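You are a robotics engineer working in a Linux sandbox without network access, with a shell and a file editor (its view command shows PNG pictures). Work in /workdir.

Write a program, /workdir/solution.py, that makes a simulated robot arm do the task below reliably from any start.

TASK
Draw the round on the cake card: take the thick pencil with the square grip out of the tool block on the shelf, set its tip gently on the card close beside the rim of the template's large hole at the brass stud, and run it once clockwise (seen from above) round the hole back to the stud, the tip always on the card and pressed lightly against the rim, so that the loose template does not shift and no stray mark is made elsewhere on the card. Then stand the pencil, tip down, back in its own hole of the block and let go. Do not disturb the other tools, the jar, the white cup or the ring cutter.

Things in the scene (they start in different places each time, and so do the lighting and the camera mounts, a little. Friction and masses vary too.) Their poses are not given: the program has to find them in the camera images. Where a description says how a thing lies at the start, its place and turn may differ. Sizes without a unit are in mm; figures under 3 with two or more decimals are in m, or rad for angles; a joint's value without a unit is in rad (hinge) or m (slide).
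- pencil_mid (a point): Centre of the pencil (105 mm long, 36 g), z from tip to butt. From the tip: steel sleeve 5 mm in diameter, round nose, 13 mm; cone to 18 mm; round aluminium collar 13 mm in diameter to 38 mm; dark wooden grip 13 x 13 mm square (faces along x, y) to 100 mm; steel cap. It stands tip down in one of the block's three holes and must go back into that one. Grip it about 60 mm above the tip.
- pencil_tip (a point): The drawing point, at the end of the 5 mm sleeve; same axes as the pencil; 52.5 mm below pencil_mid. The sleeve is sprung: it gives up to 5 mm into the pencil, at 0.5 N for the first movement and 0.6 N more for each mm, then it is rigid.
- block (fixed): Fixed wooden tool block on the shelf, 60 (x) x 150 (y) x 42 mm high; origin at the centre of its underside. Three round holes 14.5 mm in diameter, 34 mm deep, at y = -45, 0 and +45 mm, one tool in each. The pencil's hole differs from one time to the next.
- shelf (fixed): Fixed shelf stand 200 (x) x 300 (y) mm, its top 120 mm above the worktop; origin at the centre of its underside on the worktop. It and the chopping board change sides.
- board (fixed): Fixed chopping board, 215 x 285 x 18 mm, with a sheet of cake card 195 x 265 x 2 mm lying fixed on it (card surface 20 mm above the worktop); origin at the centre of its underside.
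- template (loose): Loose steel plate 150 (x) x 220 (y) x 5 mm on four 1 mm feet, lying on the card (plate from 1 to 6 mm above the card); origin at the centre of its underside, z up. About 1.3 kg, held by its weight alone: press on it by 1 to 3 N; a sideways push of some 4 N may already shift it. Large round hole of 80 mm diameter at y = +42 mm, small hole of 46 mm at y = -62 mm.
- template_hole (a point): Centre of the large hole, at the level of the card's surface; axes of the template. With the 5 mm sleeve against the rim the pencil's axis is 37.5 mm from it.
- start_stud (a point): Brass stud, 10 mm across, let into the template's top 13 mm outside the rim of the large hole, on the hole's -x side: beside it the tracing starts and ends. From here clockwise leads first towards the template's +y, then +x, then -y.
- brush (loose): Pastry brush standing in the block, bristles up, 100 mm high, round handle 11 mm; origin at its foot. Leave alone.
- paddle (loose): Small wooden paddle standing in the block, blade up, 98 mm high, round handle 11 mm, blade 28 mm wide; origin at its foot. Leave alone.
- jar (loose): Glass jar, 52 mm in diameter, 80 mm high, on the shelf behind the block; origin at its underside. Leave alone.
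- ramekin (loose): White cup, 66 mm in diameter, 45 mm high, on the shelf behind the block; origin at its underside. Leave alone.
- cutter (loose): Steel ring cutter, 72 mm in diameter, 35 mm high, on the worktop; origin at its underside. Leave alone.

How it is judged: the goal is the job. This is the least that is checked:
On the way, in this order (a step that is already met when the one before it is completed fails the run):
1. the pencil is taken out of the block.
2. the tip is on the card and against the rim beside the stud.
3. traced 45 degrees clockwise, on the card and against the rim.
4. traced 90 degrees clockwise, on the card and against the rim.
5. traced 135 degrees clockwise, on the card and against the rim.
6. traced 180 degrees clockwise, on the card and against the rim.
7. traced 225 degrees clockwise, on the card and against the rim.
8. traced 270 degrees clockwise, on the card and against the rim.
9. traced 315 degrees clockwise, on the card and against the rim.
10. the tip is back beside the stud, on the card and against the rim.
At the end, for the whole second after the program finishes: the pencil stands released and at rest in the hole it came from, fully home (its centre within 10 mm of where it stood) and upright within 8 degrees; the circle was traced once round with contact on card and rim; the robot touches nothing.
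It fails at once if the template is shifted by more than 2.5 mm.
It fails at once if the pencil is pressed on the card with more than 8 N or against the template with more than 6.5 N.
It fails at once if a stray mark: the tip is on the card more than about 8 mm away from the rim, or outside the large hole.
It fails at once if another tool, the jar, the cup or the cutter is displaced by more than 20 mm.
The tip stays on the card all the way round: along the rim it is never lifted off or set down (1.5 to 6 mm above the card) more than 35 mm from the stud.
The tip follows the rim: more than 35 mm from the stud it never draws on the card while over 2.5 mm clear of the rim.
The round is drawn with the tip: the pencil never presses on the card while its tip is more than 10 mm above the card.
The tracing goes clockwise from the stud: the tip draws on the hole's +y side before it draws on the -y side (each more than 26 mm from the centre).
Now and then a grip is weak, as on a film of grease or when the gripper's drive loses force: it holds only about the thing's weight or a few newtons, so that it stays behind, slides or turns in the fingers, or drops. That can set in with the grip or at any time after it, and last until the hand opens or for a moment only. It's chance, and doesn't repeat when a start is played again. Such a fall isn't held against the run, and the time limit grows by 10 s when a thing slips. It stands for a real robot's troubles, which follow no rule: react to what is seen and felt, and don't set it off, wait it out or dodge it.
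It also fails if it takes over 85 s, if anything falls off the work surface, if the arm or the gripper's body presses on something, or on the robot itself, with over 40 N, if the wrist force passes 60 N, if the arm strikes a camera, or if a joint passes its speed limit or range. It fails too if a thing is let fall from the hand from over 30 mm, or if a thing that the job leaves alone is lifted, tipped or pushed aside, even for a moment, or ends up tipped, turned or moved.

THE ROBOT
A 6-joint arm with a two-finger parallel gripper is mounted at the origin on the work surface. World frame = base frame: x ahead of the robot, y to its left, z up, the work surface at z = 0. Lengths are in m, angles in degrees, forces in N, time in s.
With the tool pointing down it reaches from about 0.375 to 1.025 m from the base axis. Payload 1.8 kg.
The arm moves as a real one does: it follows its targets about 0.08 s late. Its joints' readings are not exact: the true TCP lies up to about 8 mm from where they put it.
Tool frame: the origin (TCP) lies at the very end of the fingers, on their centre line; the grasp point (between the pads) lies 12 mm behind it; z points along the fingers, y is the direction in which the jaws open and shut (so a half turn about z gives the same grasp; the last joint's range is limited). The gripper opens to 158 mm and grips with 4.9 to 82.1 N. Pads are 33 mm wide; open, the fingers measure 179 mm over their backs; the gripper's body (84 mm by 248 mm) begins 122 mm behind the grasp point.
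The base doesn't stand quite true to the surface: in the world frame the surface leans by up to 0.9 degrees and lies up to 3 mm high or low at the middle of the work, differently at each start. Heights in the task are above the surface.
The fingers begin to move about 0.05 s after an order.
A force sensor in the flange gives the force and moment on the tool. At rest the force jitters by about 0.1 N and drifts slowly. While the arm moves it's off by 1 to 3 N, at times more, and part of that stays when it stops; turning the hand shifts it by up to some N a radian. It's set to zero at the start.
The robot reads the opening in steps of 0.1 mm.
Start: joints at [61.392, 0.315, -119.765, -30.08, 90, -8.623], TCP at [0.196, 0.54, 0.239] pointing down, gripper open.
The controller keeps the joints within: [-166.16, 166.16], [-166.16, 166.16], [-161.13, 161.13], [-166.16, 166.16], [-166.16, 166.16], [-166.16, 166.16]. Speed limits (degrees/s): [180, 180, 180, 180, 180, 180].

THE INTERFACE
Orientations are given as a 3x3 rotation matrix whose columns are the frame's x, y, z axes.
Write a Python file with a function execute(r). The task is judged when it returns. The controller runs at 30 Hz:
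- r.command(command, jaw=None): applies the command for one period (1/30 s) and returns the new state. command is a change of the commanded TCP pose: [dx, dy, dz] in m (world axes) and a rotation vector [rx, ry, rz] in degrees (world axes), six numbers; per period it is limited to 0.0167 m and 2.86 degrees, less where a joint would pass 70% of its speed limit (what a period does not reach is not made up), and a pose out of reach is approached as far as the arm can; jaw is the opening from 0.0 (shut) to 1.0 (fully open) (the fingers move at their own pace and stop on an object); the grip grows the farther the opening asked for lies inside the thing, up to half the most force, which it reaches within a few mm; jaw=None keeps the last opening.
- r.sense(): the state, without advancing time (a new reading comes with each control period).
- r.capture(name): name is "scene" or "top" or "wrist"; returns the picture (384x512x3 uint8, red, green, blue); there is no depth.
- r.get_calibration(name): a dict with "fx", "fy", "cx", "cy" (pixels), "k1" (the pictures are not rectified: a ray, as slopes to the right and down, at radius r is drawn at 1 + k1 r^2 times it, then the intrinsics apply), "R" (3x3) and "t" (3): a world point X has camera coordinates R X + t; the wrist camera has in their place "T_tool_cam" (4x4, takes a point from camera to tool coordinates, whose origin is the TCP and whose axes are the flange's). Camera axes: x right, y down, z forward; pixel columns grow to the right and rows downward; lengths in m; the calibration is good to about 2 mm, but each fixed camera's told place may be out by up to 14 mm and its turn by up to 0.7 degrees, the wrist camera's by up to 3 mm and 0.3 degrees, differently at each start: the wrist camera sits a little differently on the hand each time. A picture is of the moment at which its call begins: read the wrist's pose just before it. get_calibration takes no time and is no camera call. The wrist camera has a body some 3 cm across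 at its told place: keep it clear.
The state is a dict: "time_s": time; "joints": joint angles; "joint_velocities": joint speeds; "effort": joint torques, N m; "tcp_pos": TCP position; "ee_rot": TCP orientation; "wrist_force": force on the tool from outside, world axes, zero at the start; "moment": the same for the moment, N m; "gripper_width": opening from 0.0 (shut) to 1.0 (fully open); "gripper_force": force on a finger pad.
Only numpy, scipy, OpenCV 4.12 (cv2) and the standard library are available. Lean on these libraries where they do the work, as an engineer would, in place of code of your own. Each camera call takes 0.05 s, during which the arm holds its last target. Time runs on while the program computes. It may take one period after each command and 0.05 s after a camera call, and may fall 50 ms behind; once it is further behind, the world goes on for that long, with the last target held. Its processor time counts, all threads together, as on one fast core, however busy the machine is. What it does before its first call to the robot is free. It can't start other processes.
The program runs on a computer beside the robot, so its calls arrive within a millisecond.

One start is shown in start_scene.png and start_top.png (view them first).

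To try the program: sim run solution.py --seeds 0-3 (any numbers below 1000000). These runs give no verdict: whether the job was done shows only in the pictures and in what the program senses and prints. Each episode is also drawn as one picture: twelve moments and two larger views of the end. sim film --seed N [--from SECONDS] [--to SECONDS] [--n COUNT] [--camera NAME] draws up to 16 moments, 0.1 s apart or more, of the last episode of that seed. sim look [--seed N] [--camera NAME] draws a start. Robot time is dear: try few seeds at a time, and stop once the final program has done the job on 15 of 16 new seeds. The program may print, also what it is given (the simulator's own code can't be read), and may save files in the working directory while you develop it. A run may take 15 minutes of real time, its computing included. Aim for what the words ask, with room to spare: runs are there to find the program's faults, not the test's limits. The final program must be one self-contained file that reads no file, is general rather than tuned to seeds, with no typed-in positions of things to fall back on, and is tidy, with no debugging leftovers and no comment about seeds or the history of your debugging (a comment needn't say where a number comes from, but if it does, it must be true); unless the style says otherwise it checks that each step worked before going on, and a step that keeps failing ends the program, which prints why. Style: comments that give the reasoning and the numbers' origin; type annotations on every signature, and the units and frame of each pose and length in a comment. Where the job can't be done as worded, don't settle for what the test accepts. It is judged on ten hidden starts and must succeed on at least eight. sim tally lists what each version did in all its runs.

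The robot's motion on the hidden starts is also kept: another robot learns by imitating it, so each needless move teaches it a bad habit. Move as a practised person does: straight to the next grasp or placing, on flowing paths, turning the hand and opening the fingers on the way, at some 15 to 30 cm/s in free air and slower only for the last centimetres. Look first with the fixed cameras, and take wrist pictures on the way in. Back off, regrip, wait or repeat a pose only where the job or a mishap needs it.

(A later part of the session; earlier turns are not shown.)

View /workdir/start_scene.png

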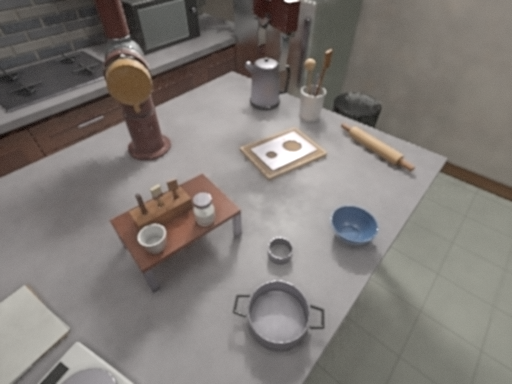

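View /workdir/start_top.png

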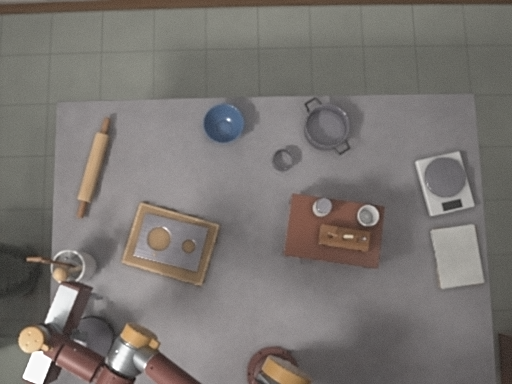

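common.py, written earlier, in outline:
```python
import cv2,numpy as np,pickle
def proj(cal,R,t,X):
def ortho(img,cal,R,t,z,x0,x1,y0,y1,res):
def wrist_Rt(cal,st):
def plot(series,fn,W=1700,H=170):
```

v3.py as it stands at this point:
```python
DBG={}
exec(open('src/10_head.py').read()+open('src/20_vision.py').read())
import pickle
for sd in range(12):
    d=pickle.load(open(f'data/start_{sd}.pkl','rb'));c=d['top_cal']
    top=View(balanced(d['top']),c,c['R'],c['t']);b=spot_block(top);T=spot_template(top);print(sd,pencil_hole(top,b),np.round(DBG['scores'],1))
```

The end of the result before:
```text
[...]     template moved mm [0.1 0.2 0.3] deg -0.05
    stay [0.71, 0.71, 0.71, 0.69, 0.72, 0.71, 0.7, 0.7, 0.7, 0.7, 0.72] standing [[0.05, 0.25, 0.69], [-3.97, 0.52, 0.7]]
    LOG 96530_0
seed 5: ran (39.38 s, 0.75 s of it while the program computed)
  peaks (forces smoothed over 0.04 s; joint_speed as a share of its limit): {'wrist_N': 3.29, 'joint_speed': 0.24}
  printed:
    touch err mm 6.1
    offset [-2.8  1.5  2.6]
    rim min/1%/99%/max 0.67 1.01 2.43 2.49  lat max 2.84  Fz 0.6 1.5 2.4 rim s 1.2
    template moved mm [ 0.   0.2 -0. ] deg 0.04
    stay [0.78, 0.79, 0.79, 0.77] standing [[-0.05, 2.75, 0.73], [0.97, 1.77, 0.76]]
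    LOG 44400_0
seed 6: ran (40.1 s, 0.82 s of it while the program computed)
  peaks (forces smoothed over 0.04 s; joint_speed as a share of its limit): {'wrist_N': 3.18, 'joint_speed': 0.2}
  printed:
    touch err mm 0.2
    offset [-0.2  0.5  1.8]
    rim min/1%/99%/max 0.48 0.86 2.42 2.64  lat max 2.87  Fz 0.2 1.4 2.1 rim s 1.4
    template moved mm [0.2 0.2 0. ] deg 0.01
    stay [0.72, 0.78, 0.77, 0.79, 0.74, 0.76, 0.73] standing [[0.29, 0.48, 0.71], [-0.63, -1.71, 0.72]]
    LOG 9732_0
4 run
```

```bash
cd /workdir; cat > a7.py <<'E'
from common import *
import sys
S=[]
for k in sys.argv[1:]:
    D=pickle.load(open(f'data/run_{k}.pkl','rb'));A=D['log'];i=[n for n,l in enumerate(A) if l['tag']=='down'][0];j=[n for n,l in enumerate(A) if l['tag']=='trace'][-1]
    log=A[i-10:j+45]
    g=lambda k:np.array([l[k] for l in log]);t=g('time_s');Fz=g('wrist_force')[:,2];lift=g('lift')
    S+=[(k+' lift-abs, Fz-F0, height/4',t,np.c_[np.clip(lift+25.9+.4,-2,4),np.clip(Fz-np.mean([l['wrist_force'][2] for l in A[i-90:i]]),-2,4),np.clip((g('tcp_pos')[:,2]-D['dbg']['touch'])*250,-2,4)])]
plot(S,'m2.png',H=300,W=2000)
E
python3 a7.py 92205_1 96530_0 44400_0 9732_0 81232_2; python3 -c "
from common import *
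D=pickle.load(open('data/run_44400_0.pkl','rb'));I=[p[2][...,::-1] for p in D['pics']];cv2.imwrite('m.png',np.vstack([np.hstack(I[:3]),np.hstack(I[3:6])]));print(D['dbg']['tip0'],D['dbg']['cap'])"
```

View /workdir/m2.png

View /workdir/m.png

```text
[0.     0.0001 0.048 ] [ 0.0008  0.0009 -0.057 ]
```

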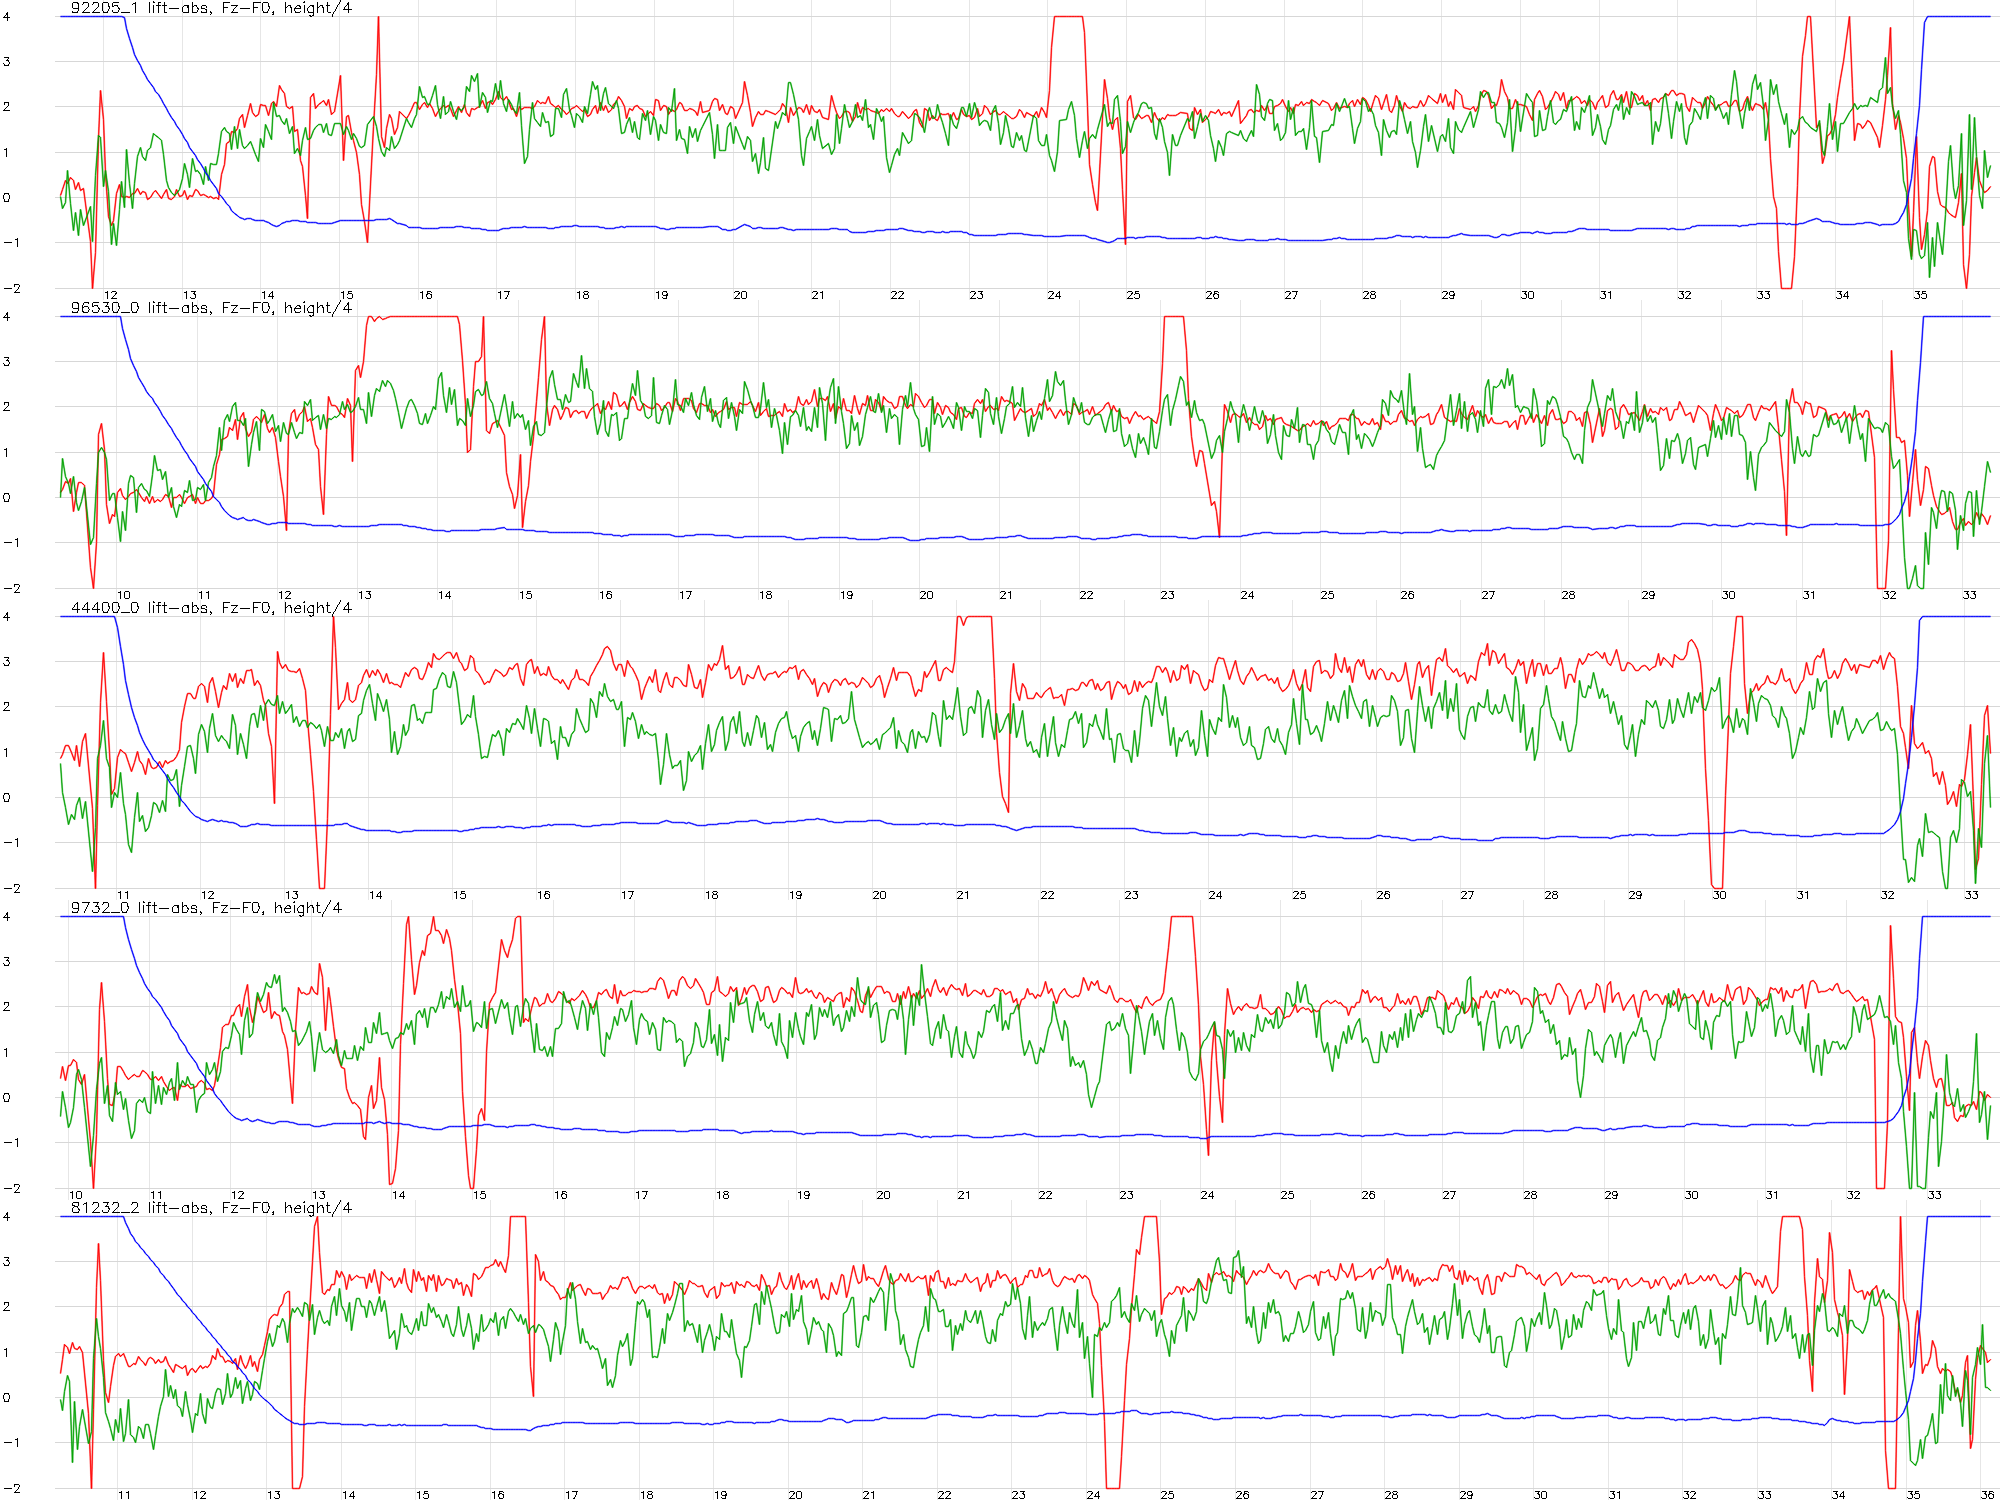

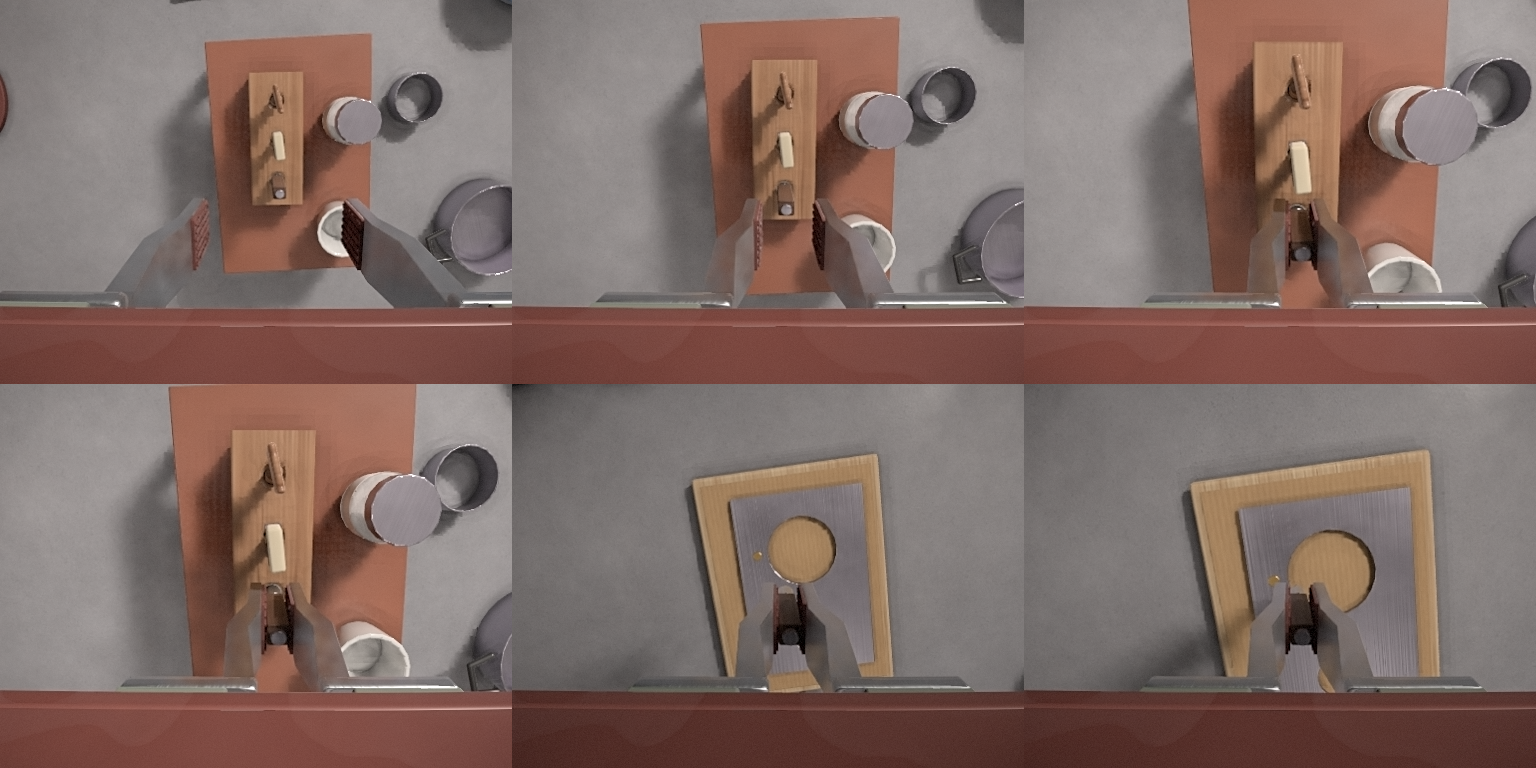

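```bash
cd /workdir; cat > v9.py <<'E'
DBG={}
exec(open('src/10_head.py').read()+open('src/20_vision.py').read())
import pickle,sys,time
np.set_printoptions(precision=1,suppress=True,linewidth=200)
O=[]
for k in sys.argv[1:]:
    D=pickle.load(open(f'data/run_{k}.pkl','rb'));c=D['topcal'];P=D['pics'];hole=D['dbg']['hole']
    top=View(balanced(D['dbg']['top']),c,c['R'],c['t']);sh,b=spot_shelf_and_block(top);T=spot_template(top)
    W=lambda i:wrist_view(P[i][2],D['cal'],P[i][1])
    tr=[l for l in D['log'] if l['tag']=='trace'];p=np.array([l['tcp_pos'] for l in tr]);R=tr[0]['ee_rot']
    w=np.linalg.lstsq(np.c_[2*p[:,:2],np.ones(len(p))],(p[:,:2]**2).sum(1),rcond=None)[0]
    n=[i for i,p_ in enumerate(P) if p_[0]=='carry'];z=[]
    T=search(W(n[0]),TEMPLATE,T)
    for i in (n[0],n[1],n[1]):T=fit(W(i),TEMPLATE,T);z.append(T.pos[2]*1e3)
    true=R.T@np.r_[T.world([0,.042,-.006])[:2]-w[:2],T.world([-.034,.042,-.006])[2]-D['dbg']['touch']]
    gi=[i for i,p_ in enumerate(P) if p_[0]=='grip'][0];g=P[gi][1];v=W(0);S=search(v,SHELF,sh);o=[]
    for it in range(2):
        t=time.process_time();S=fit(v,SHELF,S);t=time.process_time()-t;E=DBG['edges'];bl=DBG['bleed'];res=np.median(abs(DBG['res']));B=fit(v,BLOCK,search(v,BLOCK,stand_on(S,b)),True)
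        foot=B.world([0,HOLE_YS[hole],-.034]);tip=g['ee_rot'].T@(foot-g['tcp_pos']);o.append(f"err {(tip-true)*1e3} bl {bl:.2f} res {res:.2f} lean {np.degrees(S.lean)}")
    cap=find_cap(W(gi),Pose(g['tcp_pos']+g['ee_rot']@(tip-[0,0,.105]),0),.008)[0]
    print(k,hole,'Tz',np.array(z),*o,'cap',((g['ee_rot'].T@(cap-g['tcp_pos'])-true)*1e3)[:2],round(t,3))
    im=cv2.resize(P[0][2][:330,130:430,::-1],None,fx=1.6,fy=1.6)
    for e in E:cv2.circle(im,tuple(np.int32((e+.5-[130,0])*1.6)),1,(0,255,0),-1)
    O.append(im)
O+=[O[0]*0]*(-len(O)%4);cv2.imwrite('m.png',np.vstack([np.hstack(O[i:i+4]) for i in range(0,len(O),4)]))
E
python3 v9.py 81232_2 92205_0 7019_0 44780_0 92205_1 96530_0 44400_0 9732_0
```

View /workdir/m.png

```text
81232_2 2 Tz [21.7 21.7 21.8] err [-1.7  0.5  1.8] bl 0.01 res 0.15 lean [-0.2 -0. ] err [-1.6  0.5  1.6] bl 0.01 res 0.16 lean [-0.2 -0. ] cap [1.  1.9] 0.01
92205_0 2 Tz [19.3 19.5 19.5] err [-2.5  1.8  1. ] bl -0.02 res 0.17 lean [-0.5 -0.1] err [-2.5  1.8  0.9] bl -0.04 res 0.19 lean [-0.3 -0. ] cap [-0.8 -0.9] 0.012
7019_0 1 Tz [17.2 17.5 17.5] err [-0.9  0.2 -2. ] bl -0.09 res 0.16 lean [0.1 0.2] err [-0.9  0.2 -1.8] bl -0.07 res 0.14 lean [0.  0.2] cap [-0.8  0.7] 0.01
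44780_0 1 Tz [19.5 19.9 19.9] err [-1.1 -0.6 -0.8] bl -0.09 res 0.12 lean [ 0.2 -0.1] err [-1.2 -0.4  0.4] bl 0.03 res 0.17 lean [ 0.3 -0.3] cap [-0.4  0.2] 0.012
92205_1 2 Tz [19.2 19.5 19.5] err [-1.6  1.8  0.6] bl -0.05 res 0.20 lean [-0.4 -0. ] err [-1.7  1.8  0.8] bl -0.04 res 0.20 lean [-0.3  0. ] cap [-0.2  0.7] 0.012
96530_0 0 Tz [21.4 22.  22. ] err [-1.1 -0.4 -0.4] bl -0.10 res 0.16 lean [-1.1  0.5] err [-1.1 -0.4 -0.5] bl -0.13 res 0.17 lean [-1.   0.5] cap [1.4 0.7] 0.012
44400_0 0 Tz [22.9 23.2 23.2] err [-0.6  0.6 -6.7] bl -1.32 res 0.14 lean [1.1 0. ] err [-1.   0.6 -0.7] bl -0.04 res 0.16 lean [0.6 0.5] cap [-1.5  2.1] 0.012
9732_0 1 Tz [24.9 25.2 25.2] err [-1.3 -0.6 -0.7] bl -0.07 res 0.16 lean [-0.3  0.9] err [-1.3 -0.6 -0.7] bl -0.07 res 0.17 lean [-0.3  0.8] cap [0.1 1.6] 0.01
```

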